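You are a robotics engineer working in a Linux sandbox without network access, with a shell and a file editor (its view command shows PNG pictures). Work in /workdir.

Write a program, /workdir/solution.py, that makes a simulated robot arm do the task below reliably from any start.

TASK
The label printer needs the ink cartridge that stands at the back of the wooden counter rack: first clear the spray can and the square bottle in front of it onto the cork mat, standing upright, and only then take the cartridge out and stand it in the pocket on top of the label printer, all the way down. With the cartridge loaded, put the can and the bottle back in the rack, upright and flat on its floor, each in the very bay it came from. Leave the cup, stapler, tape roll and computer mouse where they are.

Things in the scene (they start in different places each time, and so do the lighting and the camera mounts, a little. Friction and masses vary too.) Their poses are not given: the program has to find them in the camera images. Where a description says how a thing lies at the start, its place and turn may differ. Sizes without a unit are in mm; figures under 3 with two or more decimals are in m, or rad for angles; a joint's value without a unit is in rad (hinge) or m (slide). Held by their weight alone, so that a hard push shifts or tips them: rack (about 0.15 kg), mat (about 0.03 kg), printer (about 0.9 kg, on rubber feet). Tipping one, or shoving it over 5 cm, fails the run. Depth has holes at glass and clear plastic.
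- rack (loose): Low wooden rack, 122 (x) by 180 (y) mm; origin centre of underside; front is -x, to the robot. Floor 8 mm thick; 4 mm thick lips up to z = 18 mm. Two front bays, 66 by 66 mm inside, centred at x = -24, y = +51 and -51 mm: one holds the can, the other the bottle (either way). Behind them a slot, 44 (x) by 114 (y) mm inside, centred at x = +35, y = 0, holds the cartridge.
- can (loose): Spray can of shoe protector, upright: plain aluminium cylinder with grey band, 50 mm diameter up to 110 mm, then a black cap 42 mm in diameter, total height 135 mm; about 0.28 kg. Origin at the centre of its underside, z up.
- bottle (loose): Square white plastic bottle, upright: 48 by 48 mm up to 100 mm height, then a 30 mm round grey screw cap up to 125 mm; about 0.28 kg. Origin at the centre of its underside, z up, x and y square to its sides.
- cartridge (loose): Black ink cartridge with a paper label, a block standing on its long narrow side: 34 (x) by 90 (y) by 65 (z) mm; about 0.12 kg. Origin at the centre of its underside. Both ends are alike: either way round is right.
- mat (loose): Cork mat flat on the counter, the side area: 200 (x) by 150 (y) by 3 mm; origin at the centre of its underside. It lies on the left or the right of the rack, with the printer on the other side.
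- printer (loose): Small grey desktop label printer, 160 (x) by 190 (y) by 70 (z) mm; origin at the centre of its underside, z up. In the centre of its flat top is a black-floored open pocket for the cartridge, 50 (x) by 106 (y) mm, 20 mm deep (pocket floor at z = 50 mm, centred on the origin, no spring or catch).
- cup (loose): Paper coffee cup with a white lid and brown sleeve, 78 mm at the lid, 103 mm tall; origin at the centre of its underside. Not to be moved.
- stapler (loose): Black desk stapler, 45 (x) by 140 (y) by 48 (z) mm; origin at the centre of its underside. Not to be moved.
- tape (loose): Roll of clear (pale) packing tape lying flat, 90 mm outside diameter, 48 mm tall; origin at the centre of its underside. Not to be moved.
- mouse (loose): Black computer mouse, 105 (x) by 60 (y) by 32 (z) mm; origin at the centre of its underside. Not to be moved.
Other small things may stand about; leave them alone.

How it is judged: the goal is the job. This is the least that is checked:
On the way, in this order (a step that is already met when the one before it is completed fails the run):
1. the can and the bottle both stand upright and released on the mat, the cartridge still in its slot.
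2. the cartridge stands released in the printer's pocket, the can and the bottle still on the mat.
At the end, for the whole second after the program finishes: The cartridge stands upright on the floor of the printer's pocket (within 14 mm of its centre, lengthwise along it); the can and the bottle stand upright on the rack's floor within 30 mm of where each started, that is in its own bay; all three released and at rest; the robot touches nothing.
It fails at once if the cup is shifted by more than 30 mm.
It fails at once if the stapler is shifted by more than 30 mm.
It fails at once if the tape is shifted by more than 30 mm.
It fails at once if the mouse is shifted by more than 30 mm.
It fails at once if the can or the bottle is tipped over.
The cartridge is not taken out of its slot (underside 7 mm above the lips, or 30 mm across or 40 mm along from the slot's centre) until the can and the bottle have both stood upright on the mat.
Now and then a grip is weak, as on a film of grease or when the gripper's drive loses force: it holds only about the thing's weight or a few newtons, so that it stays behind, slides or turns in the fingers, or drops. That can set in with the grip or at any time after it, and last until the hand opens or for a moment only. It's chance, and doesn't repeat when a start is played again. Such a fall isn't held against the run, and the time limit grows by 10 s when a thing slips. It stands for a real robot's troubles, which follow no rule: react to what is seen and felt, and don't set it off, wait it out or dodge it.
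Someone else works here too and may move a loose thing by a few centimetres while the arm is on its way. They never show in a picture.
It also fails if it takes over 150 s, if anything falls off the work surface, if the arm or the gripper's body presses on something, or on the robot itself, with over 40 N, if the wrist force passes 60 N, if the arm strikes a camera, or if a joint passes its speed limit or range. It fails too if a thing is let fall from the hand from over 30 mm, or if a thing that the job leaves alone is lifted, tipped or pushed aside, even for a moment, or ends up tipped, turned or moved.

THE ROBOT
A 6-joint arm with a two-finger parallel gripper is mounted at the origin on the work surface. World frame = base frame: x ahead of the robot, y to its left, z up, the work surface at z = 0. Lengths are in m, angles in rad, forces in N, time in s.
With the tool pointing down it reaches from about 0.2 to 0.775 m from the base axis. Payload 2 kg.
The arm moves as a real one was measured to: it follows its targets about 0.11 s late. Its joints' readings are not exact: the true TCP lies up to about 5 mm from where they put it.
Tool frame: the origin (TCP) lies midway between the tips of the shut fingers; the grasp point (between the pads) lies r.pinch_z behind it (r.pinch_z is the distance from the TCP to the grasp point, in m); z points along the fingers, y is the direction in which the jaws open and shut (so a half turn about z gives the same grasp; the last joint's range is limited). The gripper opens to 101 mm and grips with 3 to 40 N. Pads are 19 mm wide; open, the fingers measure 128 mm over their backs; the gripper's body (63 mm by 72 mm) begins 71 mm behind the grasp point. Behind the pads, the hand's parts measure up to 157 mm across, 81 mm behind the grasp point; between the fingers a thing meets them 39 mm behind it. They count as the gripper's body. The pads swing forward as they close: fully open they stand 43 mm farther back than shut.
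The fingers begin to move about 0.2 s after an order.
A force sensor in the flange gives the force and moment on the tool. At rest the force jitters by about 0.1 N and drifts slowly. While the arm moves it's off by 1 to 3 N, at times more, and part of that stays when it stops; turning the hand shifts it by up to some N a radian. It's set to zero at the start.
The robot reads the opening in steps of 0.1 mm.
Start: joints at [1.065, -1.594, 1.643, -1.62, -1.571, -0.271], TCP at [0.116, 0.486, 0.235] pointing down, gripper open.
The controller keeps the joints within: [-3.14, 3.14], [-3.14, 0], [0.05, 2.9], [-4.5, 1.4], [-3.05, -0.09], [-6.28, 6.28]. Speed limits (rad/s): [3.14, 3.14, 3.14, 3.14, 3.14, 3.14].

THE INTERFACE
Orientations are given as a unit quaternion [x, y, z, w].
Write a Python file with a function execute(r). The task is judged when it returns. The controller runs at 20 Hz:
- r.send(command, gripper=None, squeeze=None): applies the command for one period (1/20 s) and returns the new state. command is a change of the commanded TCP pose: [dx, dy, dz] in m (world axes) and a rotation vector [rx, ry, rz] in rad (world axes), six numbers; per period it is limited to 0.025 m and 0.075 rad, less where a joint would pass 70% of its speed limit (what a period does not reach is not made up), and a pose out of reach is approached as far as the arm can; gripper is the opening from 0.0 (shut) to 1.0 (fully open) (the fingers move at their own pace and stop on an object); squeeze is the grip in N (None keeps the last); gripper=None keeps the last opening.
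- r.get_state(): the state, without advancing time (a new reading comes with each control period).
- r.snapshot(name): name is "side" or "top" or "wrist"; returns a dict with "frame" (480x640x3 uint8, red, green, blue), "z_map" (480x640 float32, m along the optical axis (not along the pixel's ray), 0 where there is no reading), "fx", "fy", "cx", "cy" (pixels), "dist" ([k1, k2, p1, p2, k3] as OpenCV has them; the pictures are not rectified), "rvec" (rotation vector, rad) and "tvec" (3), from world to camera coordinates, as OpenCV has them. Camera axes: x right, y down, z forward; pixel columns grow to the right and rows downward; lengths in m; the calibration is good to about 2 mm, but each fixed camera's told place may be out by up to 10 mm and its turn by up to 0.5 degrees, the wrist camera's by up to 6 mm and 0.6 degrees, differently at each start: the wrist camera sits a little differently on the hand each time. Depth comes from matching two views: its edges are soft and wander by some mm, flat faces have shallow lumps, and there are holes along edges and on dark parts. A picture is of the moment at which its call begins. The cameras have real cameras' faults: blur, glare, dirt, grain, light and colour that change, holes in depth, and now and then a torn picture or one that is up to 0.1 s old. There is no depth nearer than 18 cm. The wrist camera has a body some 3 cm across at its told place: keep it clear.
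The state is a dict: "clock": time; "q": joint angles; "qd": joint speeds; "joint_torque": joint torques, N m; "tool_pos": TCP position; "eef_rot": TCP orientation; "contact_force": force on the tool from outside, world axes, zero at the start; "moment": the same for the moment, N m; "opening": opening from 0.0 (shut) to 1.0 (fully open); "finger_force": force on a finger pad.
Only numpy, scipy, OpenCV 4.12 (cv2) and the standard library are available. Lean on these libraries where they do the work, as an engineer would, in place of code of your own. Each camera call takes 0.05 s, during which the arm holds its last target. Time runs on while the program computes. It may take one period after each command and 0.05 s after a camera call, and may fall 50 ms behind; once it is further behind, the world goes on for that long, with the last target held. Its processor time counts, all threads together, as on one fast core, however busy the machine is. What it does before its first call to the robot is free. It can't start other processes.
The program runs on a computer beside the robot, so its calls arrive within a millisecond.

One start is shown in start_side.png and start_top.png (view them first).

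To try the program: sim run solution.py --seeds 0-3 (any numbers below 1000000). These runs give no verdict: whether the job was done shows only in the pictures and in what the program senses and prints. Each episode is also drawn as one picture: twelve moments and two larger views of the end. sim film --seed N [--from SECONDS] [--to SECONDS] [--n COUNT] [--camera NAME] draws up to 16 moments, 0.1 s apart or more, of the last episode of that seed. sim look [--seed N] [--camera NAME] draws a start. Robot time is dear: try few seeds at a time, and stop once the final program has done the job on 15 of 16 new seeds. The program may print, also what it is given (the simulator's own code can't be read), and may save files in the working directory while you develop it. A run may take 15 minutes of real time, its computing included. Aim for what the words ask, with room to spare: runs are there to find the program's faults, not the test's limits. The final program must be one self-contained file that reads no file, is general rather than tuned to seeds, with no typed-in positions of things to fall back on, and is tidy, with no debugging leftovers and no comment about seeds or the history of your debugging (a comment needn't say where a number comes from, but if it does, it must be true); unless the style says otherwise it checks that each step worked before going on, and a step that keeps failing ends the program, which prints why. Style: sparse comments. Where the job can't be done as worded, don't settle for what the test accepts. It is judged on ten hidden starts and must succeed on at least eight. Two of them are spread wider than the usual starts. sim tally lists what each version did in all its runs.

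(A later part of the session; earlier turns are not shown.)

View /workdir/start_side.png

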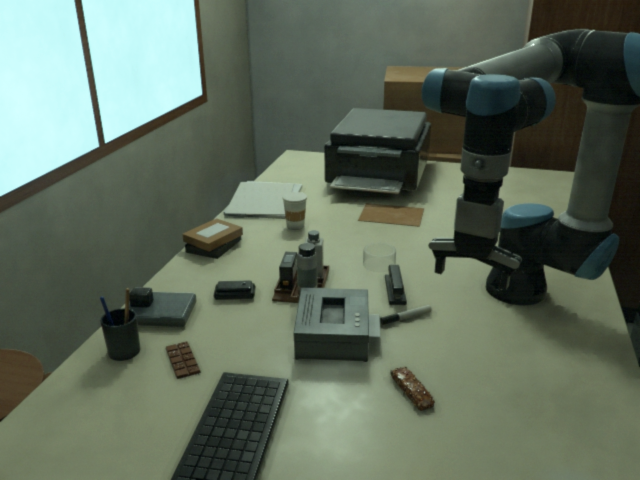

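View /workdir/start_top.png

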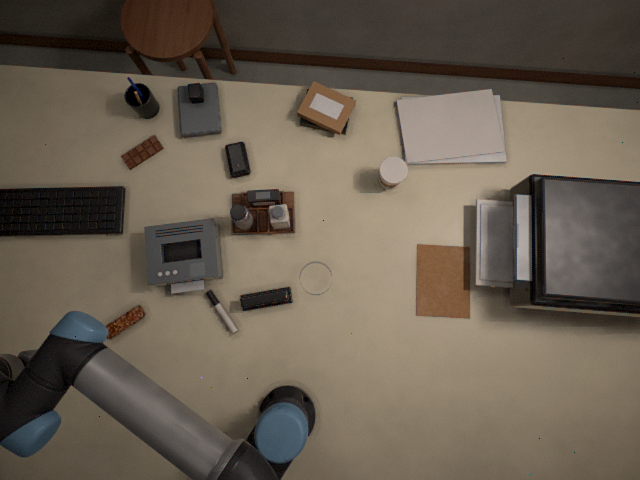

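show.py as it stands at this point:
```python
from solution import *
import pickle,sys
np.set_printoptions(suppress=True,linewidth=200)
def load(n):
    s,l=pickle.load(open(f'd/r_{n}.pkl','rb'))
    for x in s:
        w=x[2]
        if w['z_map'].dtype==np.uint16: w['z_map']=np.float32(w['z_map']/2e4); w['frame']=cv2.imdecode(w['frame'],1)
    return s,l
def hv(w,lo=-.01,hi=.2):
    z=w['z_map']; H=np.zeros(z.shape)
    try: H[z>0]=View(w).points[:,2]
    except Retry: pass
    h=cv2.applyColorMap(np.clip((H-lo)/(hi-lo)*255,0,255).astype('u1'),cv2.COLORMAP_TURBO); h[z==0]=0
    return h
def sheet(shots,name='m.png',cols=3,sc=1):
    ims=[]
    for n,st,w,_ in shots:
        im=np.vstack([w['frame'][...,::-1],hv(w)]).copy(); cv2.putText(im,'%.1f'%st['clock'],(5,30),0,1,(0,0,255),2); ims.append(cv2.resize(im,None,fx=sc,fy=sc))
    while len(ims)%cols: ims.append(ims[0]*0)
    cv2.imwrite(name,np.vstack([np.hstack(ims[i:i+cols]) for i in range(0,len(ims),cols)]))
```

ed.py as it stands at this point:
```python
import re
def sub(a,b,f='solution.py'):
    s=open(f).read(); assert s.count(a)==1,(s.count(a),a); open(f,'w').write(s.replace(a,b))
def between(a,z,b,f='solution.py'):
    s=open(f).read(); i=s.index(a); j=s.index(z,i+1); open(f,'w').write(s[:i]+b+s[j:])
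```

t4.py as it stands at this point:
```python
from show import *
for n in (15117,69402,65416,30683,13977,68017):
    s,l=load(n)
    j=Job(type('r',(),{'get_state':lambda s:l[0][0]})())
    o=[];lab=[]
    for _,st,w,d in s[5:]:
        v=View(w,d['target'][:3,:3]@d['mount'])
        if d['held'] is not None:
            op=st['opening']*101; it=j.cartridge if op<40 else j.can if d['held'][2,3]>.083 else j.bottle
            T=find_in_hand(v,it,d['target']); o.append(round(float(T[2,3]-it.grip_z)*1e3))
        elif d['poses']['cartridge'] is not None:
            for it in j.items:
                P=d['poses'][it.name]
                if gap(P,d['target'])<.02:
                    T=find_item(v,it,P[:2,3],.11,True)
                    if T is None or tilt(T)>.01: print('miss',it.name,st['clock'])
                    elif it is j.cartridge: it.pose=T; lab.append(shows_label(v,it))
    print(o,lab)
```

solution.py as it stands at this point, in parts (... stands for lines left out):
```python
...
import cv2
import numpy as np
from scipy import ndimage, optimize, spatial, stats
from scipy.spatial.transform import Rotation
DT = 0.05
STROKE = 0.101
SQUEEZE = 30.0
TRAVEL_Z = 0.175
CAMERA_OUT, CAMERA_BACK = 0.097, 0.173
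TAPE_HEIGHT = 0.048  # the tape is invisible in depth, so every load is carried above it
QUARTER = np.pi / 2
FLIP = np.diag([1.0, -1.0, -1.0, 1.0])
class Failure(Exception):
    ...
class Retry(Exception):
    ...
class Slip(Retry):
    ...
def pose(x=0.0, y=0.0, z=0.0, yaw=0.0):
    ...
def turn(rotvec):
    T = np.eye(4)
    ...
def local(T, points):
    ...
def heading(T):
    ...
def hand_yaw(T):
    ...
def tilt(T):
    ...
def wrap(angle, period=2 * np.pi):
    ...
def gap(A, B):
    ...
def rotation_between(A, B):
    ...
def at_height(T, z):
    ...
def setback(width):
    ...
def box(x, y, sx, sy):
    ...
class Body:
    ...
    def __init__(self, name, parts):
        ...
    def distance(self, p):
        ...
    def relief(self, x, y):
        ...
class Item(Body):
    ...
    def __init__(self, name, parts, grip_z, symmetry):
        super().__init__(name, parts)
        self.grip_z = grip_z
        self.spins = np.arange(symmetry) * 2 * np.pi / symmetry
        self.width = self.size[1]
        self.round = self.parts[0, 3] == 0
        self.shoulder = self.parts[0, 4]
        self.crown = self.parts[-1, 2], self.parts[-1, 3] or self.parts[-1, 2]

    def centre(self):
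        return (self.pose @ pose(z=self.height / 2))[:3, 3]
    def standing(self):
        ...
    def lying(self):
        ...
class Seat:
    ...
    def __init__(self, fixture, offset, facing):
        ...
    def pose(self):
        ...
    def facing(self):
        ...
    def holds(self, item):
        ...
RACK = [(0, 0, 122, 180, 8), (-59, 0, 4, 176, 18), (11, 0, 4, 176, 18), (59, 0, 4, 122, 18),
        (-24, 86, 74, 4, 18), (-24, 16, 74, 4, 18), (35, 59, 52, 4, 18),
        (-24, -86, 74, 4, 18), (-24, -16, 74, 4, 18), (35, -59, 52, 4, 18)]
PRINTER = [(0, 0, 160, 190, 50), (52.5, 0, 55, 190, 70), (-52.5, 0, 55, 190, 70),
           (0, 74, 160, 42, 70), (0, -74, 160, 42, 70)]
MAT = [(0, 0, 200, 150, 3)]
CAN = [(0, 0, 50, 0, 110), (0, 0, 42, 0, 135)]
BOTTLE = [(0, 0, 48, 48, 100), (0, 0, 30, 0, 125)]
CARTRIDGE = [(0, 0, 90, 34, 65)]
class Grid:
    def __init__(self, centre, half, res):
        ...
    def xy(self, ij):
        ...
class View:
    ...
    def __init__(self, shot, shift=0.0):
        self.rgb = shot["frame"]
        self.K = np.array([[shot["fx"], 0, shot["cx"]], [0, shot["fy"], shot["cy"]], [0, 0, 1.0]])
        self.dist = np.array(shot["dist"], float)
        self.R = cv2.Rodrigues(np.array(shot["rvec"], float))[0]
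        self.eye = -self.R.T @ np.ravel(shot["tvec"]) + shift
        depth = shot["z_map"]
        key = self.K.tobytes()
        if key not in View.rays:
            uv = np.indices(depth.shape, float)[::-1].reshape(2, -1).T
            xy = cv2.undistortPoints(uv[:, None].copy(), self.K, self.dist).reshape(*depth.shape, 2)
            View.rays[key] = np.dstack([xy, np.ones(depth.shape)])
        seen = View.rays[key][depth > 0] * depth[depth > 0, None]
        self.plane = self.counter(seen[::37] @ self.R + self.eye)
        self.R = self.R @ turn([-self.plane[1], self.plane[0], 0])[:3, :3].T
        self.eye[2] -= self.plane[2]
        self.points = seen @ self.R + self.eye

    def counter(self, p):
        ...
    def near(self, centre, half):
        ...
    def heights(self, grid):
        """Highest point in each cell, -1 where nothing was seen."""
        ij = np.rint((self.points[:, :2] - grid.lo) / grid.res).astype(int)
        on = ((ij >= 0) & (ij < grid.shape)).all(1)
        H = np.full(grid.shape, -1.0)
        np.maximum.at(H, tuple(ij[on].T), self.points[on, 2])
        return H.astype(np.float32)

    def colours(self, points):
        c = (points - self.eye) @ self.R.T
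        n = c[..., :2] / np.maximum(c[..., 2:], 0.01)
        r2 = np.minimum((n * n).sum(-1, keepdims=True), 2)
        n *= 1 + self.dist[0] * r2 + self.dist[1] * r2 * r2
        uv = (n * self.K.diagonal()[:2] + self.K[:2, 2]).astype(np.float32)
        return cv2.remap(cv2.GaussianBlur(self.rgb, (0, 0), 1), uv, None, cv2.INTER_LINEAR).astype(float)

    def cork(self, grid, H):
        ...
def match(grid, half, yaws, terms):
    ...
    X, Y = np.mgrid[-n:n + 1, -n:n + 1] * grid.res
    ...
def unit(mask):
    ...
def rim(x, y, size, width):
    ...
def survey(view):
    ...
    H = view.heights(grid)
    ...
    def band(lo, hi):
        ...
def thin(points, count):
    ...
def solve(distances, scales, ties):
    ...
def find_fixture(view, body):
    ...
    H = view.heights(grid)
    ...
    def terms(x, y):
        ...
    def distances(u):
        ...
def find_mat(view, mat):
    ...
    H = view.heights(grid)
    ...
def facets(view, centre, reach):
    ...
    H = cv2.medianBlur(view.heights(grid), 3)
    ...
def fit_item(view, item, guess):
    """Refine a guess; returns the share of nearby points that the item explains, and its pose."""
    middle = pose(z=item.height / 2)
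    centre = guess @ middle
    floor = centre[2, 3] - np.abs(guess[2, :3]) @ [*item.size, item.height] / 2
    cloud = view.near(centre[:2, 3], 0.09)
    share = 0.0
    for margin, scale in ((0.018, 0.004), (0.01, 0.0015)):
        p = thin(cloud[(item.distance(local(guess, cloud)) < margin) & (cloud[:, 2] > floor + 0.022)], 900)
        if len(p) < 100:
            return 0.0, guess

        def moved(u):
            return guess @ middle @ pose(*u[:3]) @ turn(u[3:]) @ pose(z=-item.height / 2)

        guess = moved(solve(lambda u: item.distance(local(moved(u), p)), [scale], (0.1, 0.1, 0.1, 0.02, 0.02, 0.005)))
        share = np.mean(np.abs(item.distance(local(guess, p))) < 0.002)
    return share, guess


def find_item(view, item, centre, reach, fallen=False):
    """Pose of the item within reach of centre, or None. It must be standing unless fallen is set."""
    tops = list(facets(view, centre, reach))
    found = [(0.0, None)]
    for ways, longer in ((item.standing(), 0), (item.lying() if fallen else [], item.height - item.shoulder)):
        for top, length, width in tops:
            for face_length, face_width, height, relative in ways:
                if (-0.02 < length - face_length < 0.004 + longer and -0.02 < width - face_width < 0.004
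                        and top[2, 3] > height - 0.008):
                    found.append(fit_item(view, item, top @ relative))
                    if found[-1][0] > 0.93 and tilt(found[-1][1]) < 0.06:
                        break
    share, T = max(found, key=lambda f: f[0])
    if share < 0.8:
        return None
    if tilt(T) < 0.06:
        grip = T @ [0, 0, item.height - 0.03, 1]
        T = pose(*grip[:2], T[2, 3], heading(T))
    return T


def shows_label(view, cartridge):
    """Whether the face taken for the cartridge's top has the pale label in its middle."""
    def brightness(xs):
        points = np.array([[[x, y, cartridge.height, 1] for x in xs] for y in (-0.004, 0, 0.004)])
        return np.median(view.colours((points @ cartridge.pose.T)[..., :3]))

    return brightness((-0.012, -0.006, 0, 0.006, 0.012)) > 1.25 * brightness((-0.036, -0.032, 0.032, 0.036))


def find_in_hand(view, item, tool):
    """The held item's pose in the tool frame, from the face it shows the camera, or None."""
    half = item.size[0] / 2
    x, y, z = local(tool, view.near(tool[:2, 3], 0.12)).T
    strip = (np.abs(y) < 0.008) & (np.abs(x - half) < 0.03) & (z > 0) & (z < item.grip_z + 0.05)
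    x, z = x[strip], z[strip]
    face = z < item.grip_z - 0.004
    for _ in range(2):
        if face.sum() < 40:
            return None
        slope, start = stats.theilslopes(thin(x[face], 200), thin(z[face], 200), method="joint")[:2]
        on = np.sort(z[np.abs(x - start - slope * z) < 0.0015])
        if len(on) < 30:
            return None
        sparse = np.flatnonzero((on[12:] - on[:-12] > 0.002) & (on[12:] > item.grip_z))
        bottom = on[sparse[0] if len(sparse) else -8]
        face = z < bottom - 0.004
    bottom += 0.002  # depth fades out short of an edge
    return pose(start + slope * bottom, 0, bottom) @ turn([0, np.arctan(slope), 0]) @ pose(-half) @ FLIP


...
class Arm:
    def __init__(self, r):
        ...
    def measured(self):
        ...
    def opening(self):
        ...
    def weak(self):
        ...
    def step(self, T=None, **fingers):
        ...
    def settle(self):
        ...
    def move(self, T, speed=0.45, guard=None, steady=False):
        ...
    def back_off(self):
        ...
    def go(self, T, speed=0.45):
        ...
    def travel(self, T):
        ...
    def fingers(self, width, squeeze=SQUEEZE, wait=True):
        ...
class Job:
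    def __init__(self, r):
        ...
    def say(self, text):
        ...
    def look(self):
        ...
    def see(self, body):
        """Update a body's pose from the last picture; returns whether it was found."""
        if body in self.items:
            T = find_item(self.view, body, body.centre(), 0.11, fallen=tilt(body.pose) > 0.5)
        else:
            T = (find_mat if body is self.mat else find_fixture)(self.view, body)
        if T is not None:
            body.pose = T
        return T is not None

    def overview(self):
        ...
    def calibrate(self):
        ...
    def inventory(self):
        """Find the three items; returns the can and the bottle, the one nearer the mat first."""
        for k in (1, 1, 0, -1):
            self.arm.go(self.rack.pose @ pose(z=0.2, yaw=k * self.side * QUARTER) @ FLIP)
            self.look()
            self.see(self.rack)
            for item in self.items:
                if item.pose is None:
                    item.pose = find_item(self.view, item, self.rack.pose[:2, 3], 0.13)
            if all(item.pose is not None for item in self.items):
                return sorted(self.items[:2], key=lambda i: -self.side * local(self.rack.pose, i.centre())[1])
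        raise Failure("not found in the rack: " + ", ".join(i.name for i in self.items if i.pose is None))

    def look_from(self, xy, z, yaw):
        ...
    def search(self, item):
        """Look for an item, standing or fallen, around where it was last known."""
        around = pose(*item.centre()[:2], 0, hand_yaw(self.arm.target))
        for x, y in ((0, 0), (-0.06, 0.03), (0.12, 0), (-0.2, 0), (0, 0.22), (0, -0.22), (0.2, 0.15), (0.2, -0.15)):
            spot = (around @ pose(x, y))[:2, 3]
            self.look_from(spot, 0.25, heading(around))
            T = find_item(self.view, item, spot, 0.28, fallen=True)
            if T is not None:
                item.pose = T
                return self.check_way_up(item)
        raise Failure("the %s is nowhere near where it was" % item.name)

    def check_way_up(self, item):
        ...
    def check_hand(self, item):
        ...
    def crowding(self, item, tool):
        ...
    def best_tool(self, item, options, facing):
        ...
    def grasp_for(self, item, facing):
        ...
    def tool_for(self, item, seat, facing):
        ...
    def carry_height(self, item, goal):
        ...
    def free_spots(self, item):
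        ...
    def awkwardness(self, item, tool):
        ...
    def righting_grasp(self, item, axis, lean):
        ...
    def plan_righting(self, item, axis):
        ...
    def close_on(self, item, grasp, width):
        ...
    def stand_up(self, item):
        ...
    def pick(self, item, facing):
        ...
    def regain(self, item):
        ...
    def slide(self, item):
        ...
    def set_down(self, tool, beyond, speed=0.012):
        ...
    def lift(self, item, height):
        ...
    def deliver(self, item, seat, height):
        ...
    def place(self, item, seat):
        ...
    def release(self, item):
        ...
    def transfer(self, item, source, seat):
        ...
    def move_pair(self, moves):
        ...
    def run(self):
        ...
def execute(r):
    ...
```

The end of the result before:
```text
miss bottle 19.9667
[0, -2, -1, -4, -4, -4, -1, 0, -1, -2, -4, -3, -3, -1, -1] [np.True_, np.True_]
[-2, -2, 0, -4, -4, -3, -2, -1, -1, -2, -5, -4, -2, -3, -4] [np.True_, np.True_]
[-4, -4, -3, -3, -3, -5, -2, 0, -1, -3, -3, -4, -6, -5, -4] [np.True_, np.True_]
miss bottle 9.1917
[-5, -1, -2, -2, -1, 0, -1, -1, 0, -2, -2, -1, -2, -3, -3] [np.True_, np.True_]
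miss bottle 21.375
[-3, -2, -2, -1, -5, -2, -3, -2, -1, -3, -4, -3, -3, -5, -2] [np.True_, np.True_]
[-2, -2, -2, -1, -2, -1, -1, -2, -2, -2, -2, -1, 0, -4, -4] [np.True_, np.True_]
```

```bash
cd /workdir; sed -i 's/bottom += 0.002  #/bottom += 0.004  #/' solution.py; cat > t5.py <<'E'
from show import *
sh=[]
for n,t in ((15117,19.9667),(30683,9.1917),(13977,21.375)):
    s,l=load(n)
    j=Job(type('r',(),{'get_state':lambda s:l[0][0]})())
    x=[x for x in s if abs(x[1]['clock']-t)<.01][0]; sh.append(x); _,st,w,d=x
    v=View(w,d['target'][:3,:3]@d['mount']);P=d['poses']['bottle']
    for T,a,b in facets(v,P[:2,3],.11): print(T[:3,3].round(3),round(a,3),round(b,3),tilt(T).round(2))
    for f in (0,1): T=find_item(v,j.bottle,P[:2,3],.11,f); print(None if T is None else (T[:3,3].round(3),tilt(T)))
sheet(sh)
E
python3 t5.py
```

```text
[ 0.485 -0.026  0.108] 0.045 0.021 0.01
[ 0.484 -0.012  0.134] 0.024 0.023 0.01
[ 0.547 -0.055  0.074] 0.083 0.03 0.0
(array([ 0.483, -0.012,  0.008]), np.float64(0.0))
(array([0.552, 0.002, 0.049]), np.float64(1.5712053062571447))
[ 0.597 -0.026  0.109] 0.016 0.012 0.1
[ 0.613 -0.016  0.134] 0.024 0.024 0.01
[ 0.624 -0.035  0.109] 0.03 0.015 0.05
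[0.683 0.03  0.074] 0.086 0.03 0.0
[ 0.706 -0.125  0.033] 0.043 0.015 0.04
(array([ 0.613, -0.015,  0.008]), np.float64(0.0))
(array([ 0.685, -0.015,  0.049]), np.float64(1.5701884676567268))
[ 0.439 -0.094  0.048] 0.082 0.008 0.16
[ 0.543 -0.048  0.109] 0.04 0.022 0.01
[ 0.544 -0.058  0.133] 0.023 0.023 0.0
[ 0.606 -0.004  0.074] 0.086 0.029 0.0
(array([ 0.544, -0.059,  0.008]), np.float64(0.0))
(array([0.619, 0.038, 0.049]), np.float64(1.5707651979826371))
```

```bash
cd /workdir; cat > e4.py <<'E'
from ed import *
sub('depth = shot["z_map"]','self.depth = depth = shot["z_map"]')
between("    def colours","    def cork",'''    def project(self, points):
        c = (points - self.eye) @ self.R.T
        n = c[..., :2] / np.maximum(c[..., 2:], 0.01)
        r2 = np.minimum((n * n).sum(-1, keepdims=True), 2)
        n *= 1 + self.dist[0] * r2 + self.dist[1] * r2 * r2
        return np.float32(n * self.K.diagonal()[:2] + self.K[:2, 2]), c[..., 2]

    def colours(self, points):
        blurred = cv2.GaussianBlur(self.rgb, (0, 0), 1)
        return cv2.remap(blurred, self.project(points)[0], None, cv2.INTER_LINEAR).astype(float)

    def seen_through(self, points):
        """The share of the points that lie in space seen to be empty."""
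        uv, depth = self.project(points[None])
        return np.mean(cv2.remap(np.float32(self.depth), uv, None, cv2.INTER_NEAREST) > depth + 0.004)

''')
sub('''        self.crown = self.parts[-1, 2], self.parts[-1, 3] or self.parts[-1, 2]
''','''        self.crown = self.parts[-1, 2], self.parts[-1, 3] or self.parts[-1, 2]
        lattice = np.mgrid[-0.042:0.043:0.006, -0.024:0.025:0.004, 0.003:0.135:0.006].reshape(3, -1).T
        self.interior = lattice[self.distance(lattice) < -0.002]
''')
sub('''    return share, guess
''','''    return share - 3 * view.seen_through(item.interior @ guess[:3, :3].T + guess[:3, 3]), guess
''')
sub("returns the share of nearby points that the item explains, and its pose.","returns a score, 1 if the item explains all nearby points, and its pose.")
sub('''    share, T = max(found, key=lambda f: f[0])
    if share < 0.8:''','''    score, T = max(found, key=lambda f: f[0])
    if score < 0.75:''')
E
python3 e4.py; sed -i "s/elif it is j.cartridge:/elif 0: pass\n                    elif it is j.cartridge:/" t4.py; cat > t6.py <<'E'
import solution
from show import *
f0=solution.fit_item; rec=[]
def f(v,i,g):
    r=f0(v,i,g); rec.append((i.name,r)); return r
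solution.fit_item=f
good=[];bad=[]
for n in (15117,69402,65416,30683,13977,68017):
    s,l=load(n)
    j=Job(type('r',(),{'get_state':lambda s:l[0][0]})())
    for _,st,w,d in s[5:]:
        if d['held'] is None and d['poses']['cartridge'] is not None:
            v=View(w,d['target'][:3,:3]@d['mount'])
            for it in j.items:
                rec.clear(); P=d['poses'][it.name]; find_item(v,it,d['target'][:2,3],.28,True)
                ok=[r[0] for _,r in rec if gap(r[1],P)<.012 and tilt(r[1])<.1]
                if gap(P,d['target'])<.02: good.append(max(ok,default=0))
                bad+=[(round(r[0],2),it.name,r[1][:3,3].round(2),round(tilt(r[1]),1)) for _,r in rec if not(gap(r[1],P)<.012 and tilt(r[1])<.1)]
print(np.sort(good).round(2)); print(*sorted(bad,key=lambda b:-b[0])[:8],sep='\n')
E
python3 t6.py
```

```text
[0.95 0.95 0.96 0.96 0.96 0.96 0.96 0.96 0.96 0.96 0.96 0.96 0.96 0.96 0.96 0.96 0.96 0.96 0.96 0.96 0.96 0.96 0.96 0.96 0.96 0.96 0.96 0.96 0.96 0.96 0.96 0.97 0.97 0.97 0.97 0.97 0.97 0.97 0.97
 0.97 0.97 0.97 0.97 0.97 0.97 0.97 0.97 0.98 0.98 0.98 0.98 0.98 0.98 0.98 0.98 0.98 0.99 0.99 0.99 0.99]
(np.float64(0.92), 'cartridge', array([0.7 , 0.21, 0.06]), np.float64(1.6))
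(np.float64(0.92), 'cartridge', array([0.7 , 0.28, 0.06]), np.float64(1.6))
(np.float64(0.85), 'cartridge', array([0.78, 0.14, 0.09]), np.float64(1.6))
(np.float64(0.8), 'bottle', array([ 0.69, -0.01,  0.05]), np.float64(1.6))
(np.float64(0.79), 'bottle', array([0.72, 0.08, 0.05]), np.float64(1.6))
(np.float64(0.79), 'cartridge', array([0.43, 0.42, 0.06]), np.float64(1.6))
(np.float64(0.78), 'cartridge', array([0.41, 0.36, 0.06]), np.float64(1.6))
(np.float64(0.78), 'bottle', array([0.66, 0.12, 0.05]), np.float64(1.6))
```

```bash
cd /workdir; cat > e5.py <<'E'
from ed import *
between("def find_item","def shows_label",'''def find_item(view, item, centre, reach, clutter, fallen=False):
    """Pose of the item within reach of centre, or None. It must be standing unless fallen is set."""
    tops = [top for top in facets(view, centre, reach) if clutter.query(top[0][:3, 3])[0] > 0.008]
    found = [(0.0, None)]
    for ways, longer, doubt in ((item.standing(), 0, 0), (item.lying() * fallen, item.height - item.shoulder, 0.08)):
        for top, length, width in tops:
            for face_length, face_width, height, relative in ways:
                if (-0.02 < length - face_length < 0.004 + longer and -0.02 < width - face_width < 0.004
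                        and top[2, 3] > height - 0.008):
                    score, T = fit_item(view, item, top @ relative)
                    found.append((score - doubt, T))
                    if score - doubt > 0.93:
                        break
    score, T = max(found, key=lambda f: f[0])
    if score < 0.77:
        return None
    if tilt(T) < 0.06:
        grip = T @ [0, 0, item.height - 0.03, 1]
        T = pose(*grip[:2], T[2, 3], heading(T))
    return T


''')
sub("0.11, fallen=","0.11, self.clutter, fallen=")
sub("[:2, 3], 0.13)","[:2, 3], 0.13, self.clutter)")
sub("0.28, fallen=True","0.28, self.clutter, fallen=True")
E
python3 e5.py
cat > inject.py <<'E'

# fault injection: PLAN[k] = (transfer number, seconds after the grip, mode); k from the top camera's pose
_send=_Rec.send
def _s(s,c,**k):
    j=_J[0]; t=s.r.get_state()['clock']
    if not hasattr(s,'plan'):
        key=int(abs(s.shots[0][2]['tvec']).sum()*1e6%1e5); s.plan=list(PLAN.get(key,PLAN[0])); s.n=0; s.was=False; s.t0=0
    now=j.arm.grip is not None and j.held is not None
    if now and not s.was and t-s.t0>3: s.n+=1; s.t0=t
    s.was=now
    if s.plan and now and s.n==s.plan[0][0] and t-s.t0>s.plan[0][1]:
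        mode=s.plan.pop(0)[2]; print('%5.1f INJECT'%t,mode,s.r.get_state()['tool_pos'].round(3))
        if mode=='weak': k=dict(squeeze=3)
        else: k=dict(gripper=s.r.get_state()['opening']+.03); s.shut=t+mode
    if getattr(s,'shut',1e9)<t: k=dict(gripper=0); s.shut=1e9
    return _send(s,c,**k)
_Rec.send=_s
E
cat solution.py harness.py inject.py > dev.py; echo "PLAN={0:[(1,2.6,.3)],15117:[(1,2.5,.3)],69402:[(3,3.0,.3)],30683:[(1,0.1,'weak'),(3,2.6,.1)]}" >> dev.py;  sim run dev.py --seeds 2,3,5,8 > o.txt; grep -v -e 'in hand' -e 'down at' -E -e '    (mat|rack|printer) ' o.txt
```

```text
seed 2: ran (11.67 s, 0.92 s of it while the program computed)
  peaks (forces smoothed over 0.04 s; joint_speed as a share of its limit): {'wrist_N': 1.05, 'joint_speed': 0.43}
  printed:
    Traceback (most recent call last):
      File "/workdir/dev.py", line 1034, in execute
        try: _execute(rec)
             ~~~~~~~~^^^^^
      File "/workdir/dev.py", line 1013, in execute
        job.run()
        ~~~~~~~^^
      File "/workdir/dev.py", line 1005, in run
        self.move_pair([(near, near_bay, front), (far, far_bay, back)])
        ~~~~~~~~~~~~~~^^^^^^^^^^^^^^^^^^^^^^^^^^^^^^^^^^^^^^^^^^^^^^^^^
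      File "/workdir/dev.py", line 979, in move_pair
        self.transfer(*move)
        ~~~~~~~~~~~~~^^^^^^^
      File "/workdir/dev.py", line 958, in transfer
        self.pick(item, facing)
        ~~~~~~~~~^^^^^^^^^^^^^^
      File "/workdir/dev.py", line 855, in pick
        if not self.see(item):
               ~~~~~~~~^^^^^^
      File "/workdir/dev.py", line 587, in see
        T = find_item(self.view, body, body.centre(), 0.11, self.clutter, fallen=tilt(body.pose) > 0.5)
      File "/workdir/dev.py", line 400, in find_item
        for ways, longer, doubt in ((item.standing(), 0, 0), (item.lying() * fallen, item.height - item.shoulder, 0.08)):
                                                              ~~~~~~~~~~~~~^~~~~~~~
    TypeError: can't multiply sequence by non-int of type 'numpy.bool'
    
    d/r_65416.pkl mount [ 4.5 -0.4  0. ] [ 1.2 -0.2  2.7]
seed 3: ran (10.57 s, 0.88 s of it while the program computed)
  peaks (forces smoothed over 0.04 s; joint_speed as a share of its limit): {'wrist_N': 0.92, 'joint_speed': 0.44}; upsets: ['mat was moved 25 mm at 9.0 s']
  printed:
    Traceback (most recent call last):
      File "/workdir/dev.py", line 1034, in execute
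        try: _execute(rec)
             ~~~~~~~~^^^^^
      File "/workdir/dev.py", line 1013, in execute
        job.run()
        ~~~~~~~^^
      File "/workdir/dev.py", line 1005, in run
        self.move_pair([(near, near_bay, front), (far, far_bay, back)])
        ~~~~~~~~~~~~~~^^^^^^^^^^^^^^^^^^^^^^^^^^^^^^^^^^^^^^^^^^^^^^^^^
      File "/workdir/dev.py", line 979, in move_pair
        self.transfer(*move)
        ~~~~~~~~~~~~~^^^^^^^
      File "/workdir/dev.py", line 958, in transfer
        self.pick(item, facing)
        ~~~~~~~~~^^^^^^^^^^^^^^
      File "/workdir/dev.py", line 855, in pick
        if not self.see(item):
               ~~~~~~~~^^^^^^
      File "/workdir/dev.py", line 587, in see
        T = find_item(self.view, body, body.centre(), 0.11, self.clutter, fallen=tilt(body.pose) > 0.5)
      File "/workdir/dev.py", line 400, in find_item
        for ways, longer, doubt in ((item.standing(), 0, 0), (item.lying() * fallen, item.height - item.shoulder, 0.08)):
                                                              ~~~~~~~~~~~~~^~~~~~~~
    TypeError: can't multiply sequence by non-int of type 'numpy.bool'
    
    d/r_15117.pkl mount [-1.4 -1.1  0. ] [ 1.2 -0.5  0. ]
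seed 5: ran (10.62 s, 0.92 s of it while the program computed)
  peaks (forces smoothed over 0.04 s; joint_speed as a share of its limit): {'wrist_N': 0.94, 'joint_speed': 0.43}
  printed:
    Traceback (most recent call last):
      File "/workdir/dev.py", line 1034, in execute
        try: _execute(rec)
             ~~~~~~~~^^^^^
      File "/workdir/dev.py", line 1013, in execute
        job.run()
        ~~~~~~~^^
      File "/workdir/dev.py", line 1005, in run
        self.move_pair([(near, near_bay, front), (far, far_bay, back)])
        ~~~~~~~~~~~~~~^^^^^^^^^^^^^^^^^^^^^^^^^^^^^^^^^^^^^^^^^^^^^^^^^
      File "/workdir/dev.py", line 979, in move_pair
        self.transfer(*move)
        ~~~~~~~~~~~~~^^^^^^^
      File "/workdir/dev.py", line 958, in transfer
        self.pick(item, facing)
        ~~~~~~~~~^^^^^^^^^^^^^^
      File "/workdir/dev.py", line 855, in pick
        if not self.see(item):
               ~~~~~~~~^^^^^^
      File "/workdir/dev.py", line 587, in see
        T = find_item(self.view, body, body.centre(), 0.11, self.clutter, fallen=tilt(body.pose) > 0.5)
      File "/workdir/dev.py", line 400, in find_item
        for ways, longer, doubt in ((item.standing(), 0, 0), (item.lying() * fallen, item.height - item.shoulder, 0.08)):
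                                                              ~~~~~~~~~~~~~^~~~~~~~
    TypeError: can't multiply sequence by non-int of type 'numpy.bool'
    
    d/r_30683.pkl mount [-3.8 -1.4  0. ] [ 1.2 -0.3  3.4]
seed 8: ran (11.19 s, 0.89 s of it while the program computed)
  peaks (forces smoothed over 0.04 s; joint_speed as a share of its limit): {'wrist_N': 0.9, 'joint_speed': 0.43}
  printed:
    Traceback (most recent call last):
      File "/workdir/dev.py", line 1034, in execute
        try: _execute(rec)
             ~~~~~~~~^^^^^
      File "/workdir/dev.py", line 1013, in execute
        job.run()
        ~~~~~~~^^
      File "/workdir/dev.py", line 1005, in run
        self.move_pair([(near, near_bay, front), (far, far_bay, back)])
        ~~~~~~~~~~~~~~^^^^^^^^^^^^^^^^^^^^^^^^^^^^^^^^^^^^^^^^^^^^^^^^^
      File "/workdir/dev.py", line 979, in move_pair
        self.transfer(*move)
        ~~~~~~~~~~~~~^^^^^^^
      File "/workdir/dev.py", line 958, in transfer
        self.pick(item, facing)
        ~~~~~~~~~^^^^^^^^^^^^^^
      File "/workdir/dev.py", line 855, in pick
        if not self.see(item):
               ~~~~~~~~^^^^^^
      File "/workdir/dev.py", line 587, in see
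        T = find_item(self.view, body, body.centre(), 0.11, self.clutter, fallen=tilt(body.pose) > 0.5)
      File "/workdir/dev.py", line 400, in find_item
        for ways, longer, doubt in ((item.standing(), 0, 0), (item.lying() * fallen, item.height - item.shoulder, 0.08)):
                                                              ~~~~~~~~~~~~~^~~~~~~~
    TypeError: can't multiply sequence by non-int of type 'numpy.bool'
    
    d/r_69402.pkl mount [0.6 2.7 0. ] [ 1.2 -0.2  0.2]
seed 2 drawn, picture: /workdir/pics/film_23_2.png
seed 3 drawn, picture: /workdir/pics/film_23_3.png
seed 5 drawn, picture: /workdir/pics/film_23_5.png
seed 8 drawn, picture: /workdir/pics/film_23_8.png
4 run
```

```bash
cd /workdir; python3 - <<'E'
from ed import *
sub("    for ways, longer, doubt in ((item.standing(), 0, 0), (item.lying() * fallen, item.height - item.shoulder, 0.08)):","    lying = item.lying() if fallen else []\n    for ways, longer, doubt in ((item.standing(), 0, 0), (lying, item.height - item.shoulder, 0.08)):")
E
wc -l solution.py; grep -c "def " solution.py; grep -o "def [a-z_]*" solution.py | sort | uniq -d
cat > go.sh <<'E'
cat solution.py harness.py inject.py > dev.py; echo "PLAN=$2" >> dev.py;  sim run dev.py --seeds $1 > o.txt; grep -v -e 'in hand' -e 'down at' -e 'drawn, pic' -E -e '    (mat|rack|printer) ' o.txt
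E
sh go.sh 2,3,5,8 "{0:[(1,2.6,.3)],15117:[(1,2.5,.3)],69402:[(3,3.0,.3)],30683:[(1,0.1,'weak'),(3,2.6,.1)]}"
```

```text
1017 solution.py
96
def __init__
def pose
seed 2: ran (65.83 s, 1.97 s of it while the program computed)
  peaks (forces smoothed over 0.04 s; joint_speed as a share of its limit): {'wrist_N': 10.08, 'joint_speed': 0.56}; upsets: ['mat was moved 19 mm at 14.0 s']
  printed:
     14.4 INJECT 0.3 [0.454 0.186 0.141]
     15.5 s  the bottle is no longer in the hand
     17.4 s    seated [14.1  8.3  0.4]
     17.4 s  the bottle stands on the mat
     27.8 s    seated [0.5 1.3 0.6]
     27.8 s  the can stands on the mat
     40.8 s    seated [0.9 0.8 0.8]
     40.8 s  the cartridge stands on the printer
     52.1 s    seated [ 0.9 -0.1  0.5]
     52.1 s  the can stands on the rack
     63.4 s    seated [0.3 0.2 0.4]
     63.4 s  the bottle stands on the rack
     64.4 s  done
    d/r_65416.pkl mount [ 4.3 -0.4  0. ] [ 1.2 -0.2  2.7]
seed 3: ran (75.92 s, 1.92 s of it while the program computed)
  peaks (forces smoothed over 0.04 s; joint_speed as a share of its limit): {'wrist_N': 11.74, 'joint_speed': 0.57}; upsets: ['mat was moved 25 mm at 9.1 s']
  printed:
     13.4 INJECT 0.3 [ 0.39  -0.272  0.154]
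     14.5 s  the can is no longer in the hand
     16.3 s    seated [27.9  4.  -0.6]
     24.3 s    seated [-0.1  0.2 -0.6]
     24.3 s  the can stands on the mat
     35.6 s    seated [ 0.3  1.2 -0.4]
     35.6 s  the bottle stands on the mat
     49.2 s    seated [ 1.8 -0.6  0.1]
     49.2 s  the cartridge stands on the printer
     61.6 s    seated [ 0.9 -0.2 -0.6]
     61.6 s  the bottle stands on the rack
     73.5 s    seated [-1.2 -0.6 -0.5]
     73.5 s  the can stands on the rack
     74.5 s  done
    d/r_15117.pkl mount [-1.3 -0.9  0. ] [ 1.2 -0.5 -0. ]
seed 5: ran (101.9 s, 2.0 s of it while the program computed)
  peaks (forces smoothed over 0.04 s; joint_speed as a share of its limit): {'wrist_N': 16.51, 'joint_speed': 0.58}
  printed:
     10.9 INJECT weak [ 0.612 -0.015  0.081]
     14.8 s  the grip on the bottle is weak
     25.3 s    seated [-0.2 -0.8 -0.1]
     25.3 s  the bottle stands on the mat
     31.7 INJECT 0.1 [ 0.508 -0.148  0.15 ]
     32.6 s  the can is no longer in the hand
     35.0 s  the can has fallen over
     62.1 s    seated [ 1.2 -4.2 -0. ]
     62.1 s  the can stands on the mat
     76.2 s    seated [ 0.6 -1.3  0.5]
     76.2 s  the cartridge stands on the printer
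     88.1 s    seated [ 1.3 -0.8 -0.1]
     88.1 s  the can stands on the rack
     99.4 s    seated [-0.8 -0.7 -0. ]
     99.4 s  the bottle stands on the rack
    100.5 s  done
    d/r_30683.pkl mount [-3.9 -1.5  0. ] [ 1.2 -0.3  3.5]
seed 8: ran (47.77 s, 1.02 s of it while the program computed)
  peaks (forces smoothed over 0.04 s; joint_speed as a share of its limit): {'wrist_N': 8.91, 'joint_speed': 0.53}; upsets: ['mat was moved 16 mm at 10.8 s']
  printed:
     19.4 s    seated [-0.  -0.4 -0.9]
     19.4 s  the can stands on the mat
     30.8 s    seated [ 0.1  1.1 -0.7]
     30.8 s  the bottle stands on the mat
     39.1 INJECT 0.3 [ 0.551 -0.113  0.127]
     40.1 s  the cartridge is no longer in the hand
     45.6 s  the cartridge has fallen over
     46.4 s  stopped: no room to stand the fallen cartridge up
    d/r_69402.pkl mount [0.6 2.5 0. ] [ 1.2 -0.2  0.2]
4 run
```

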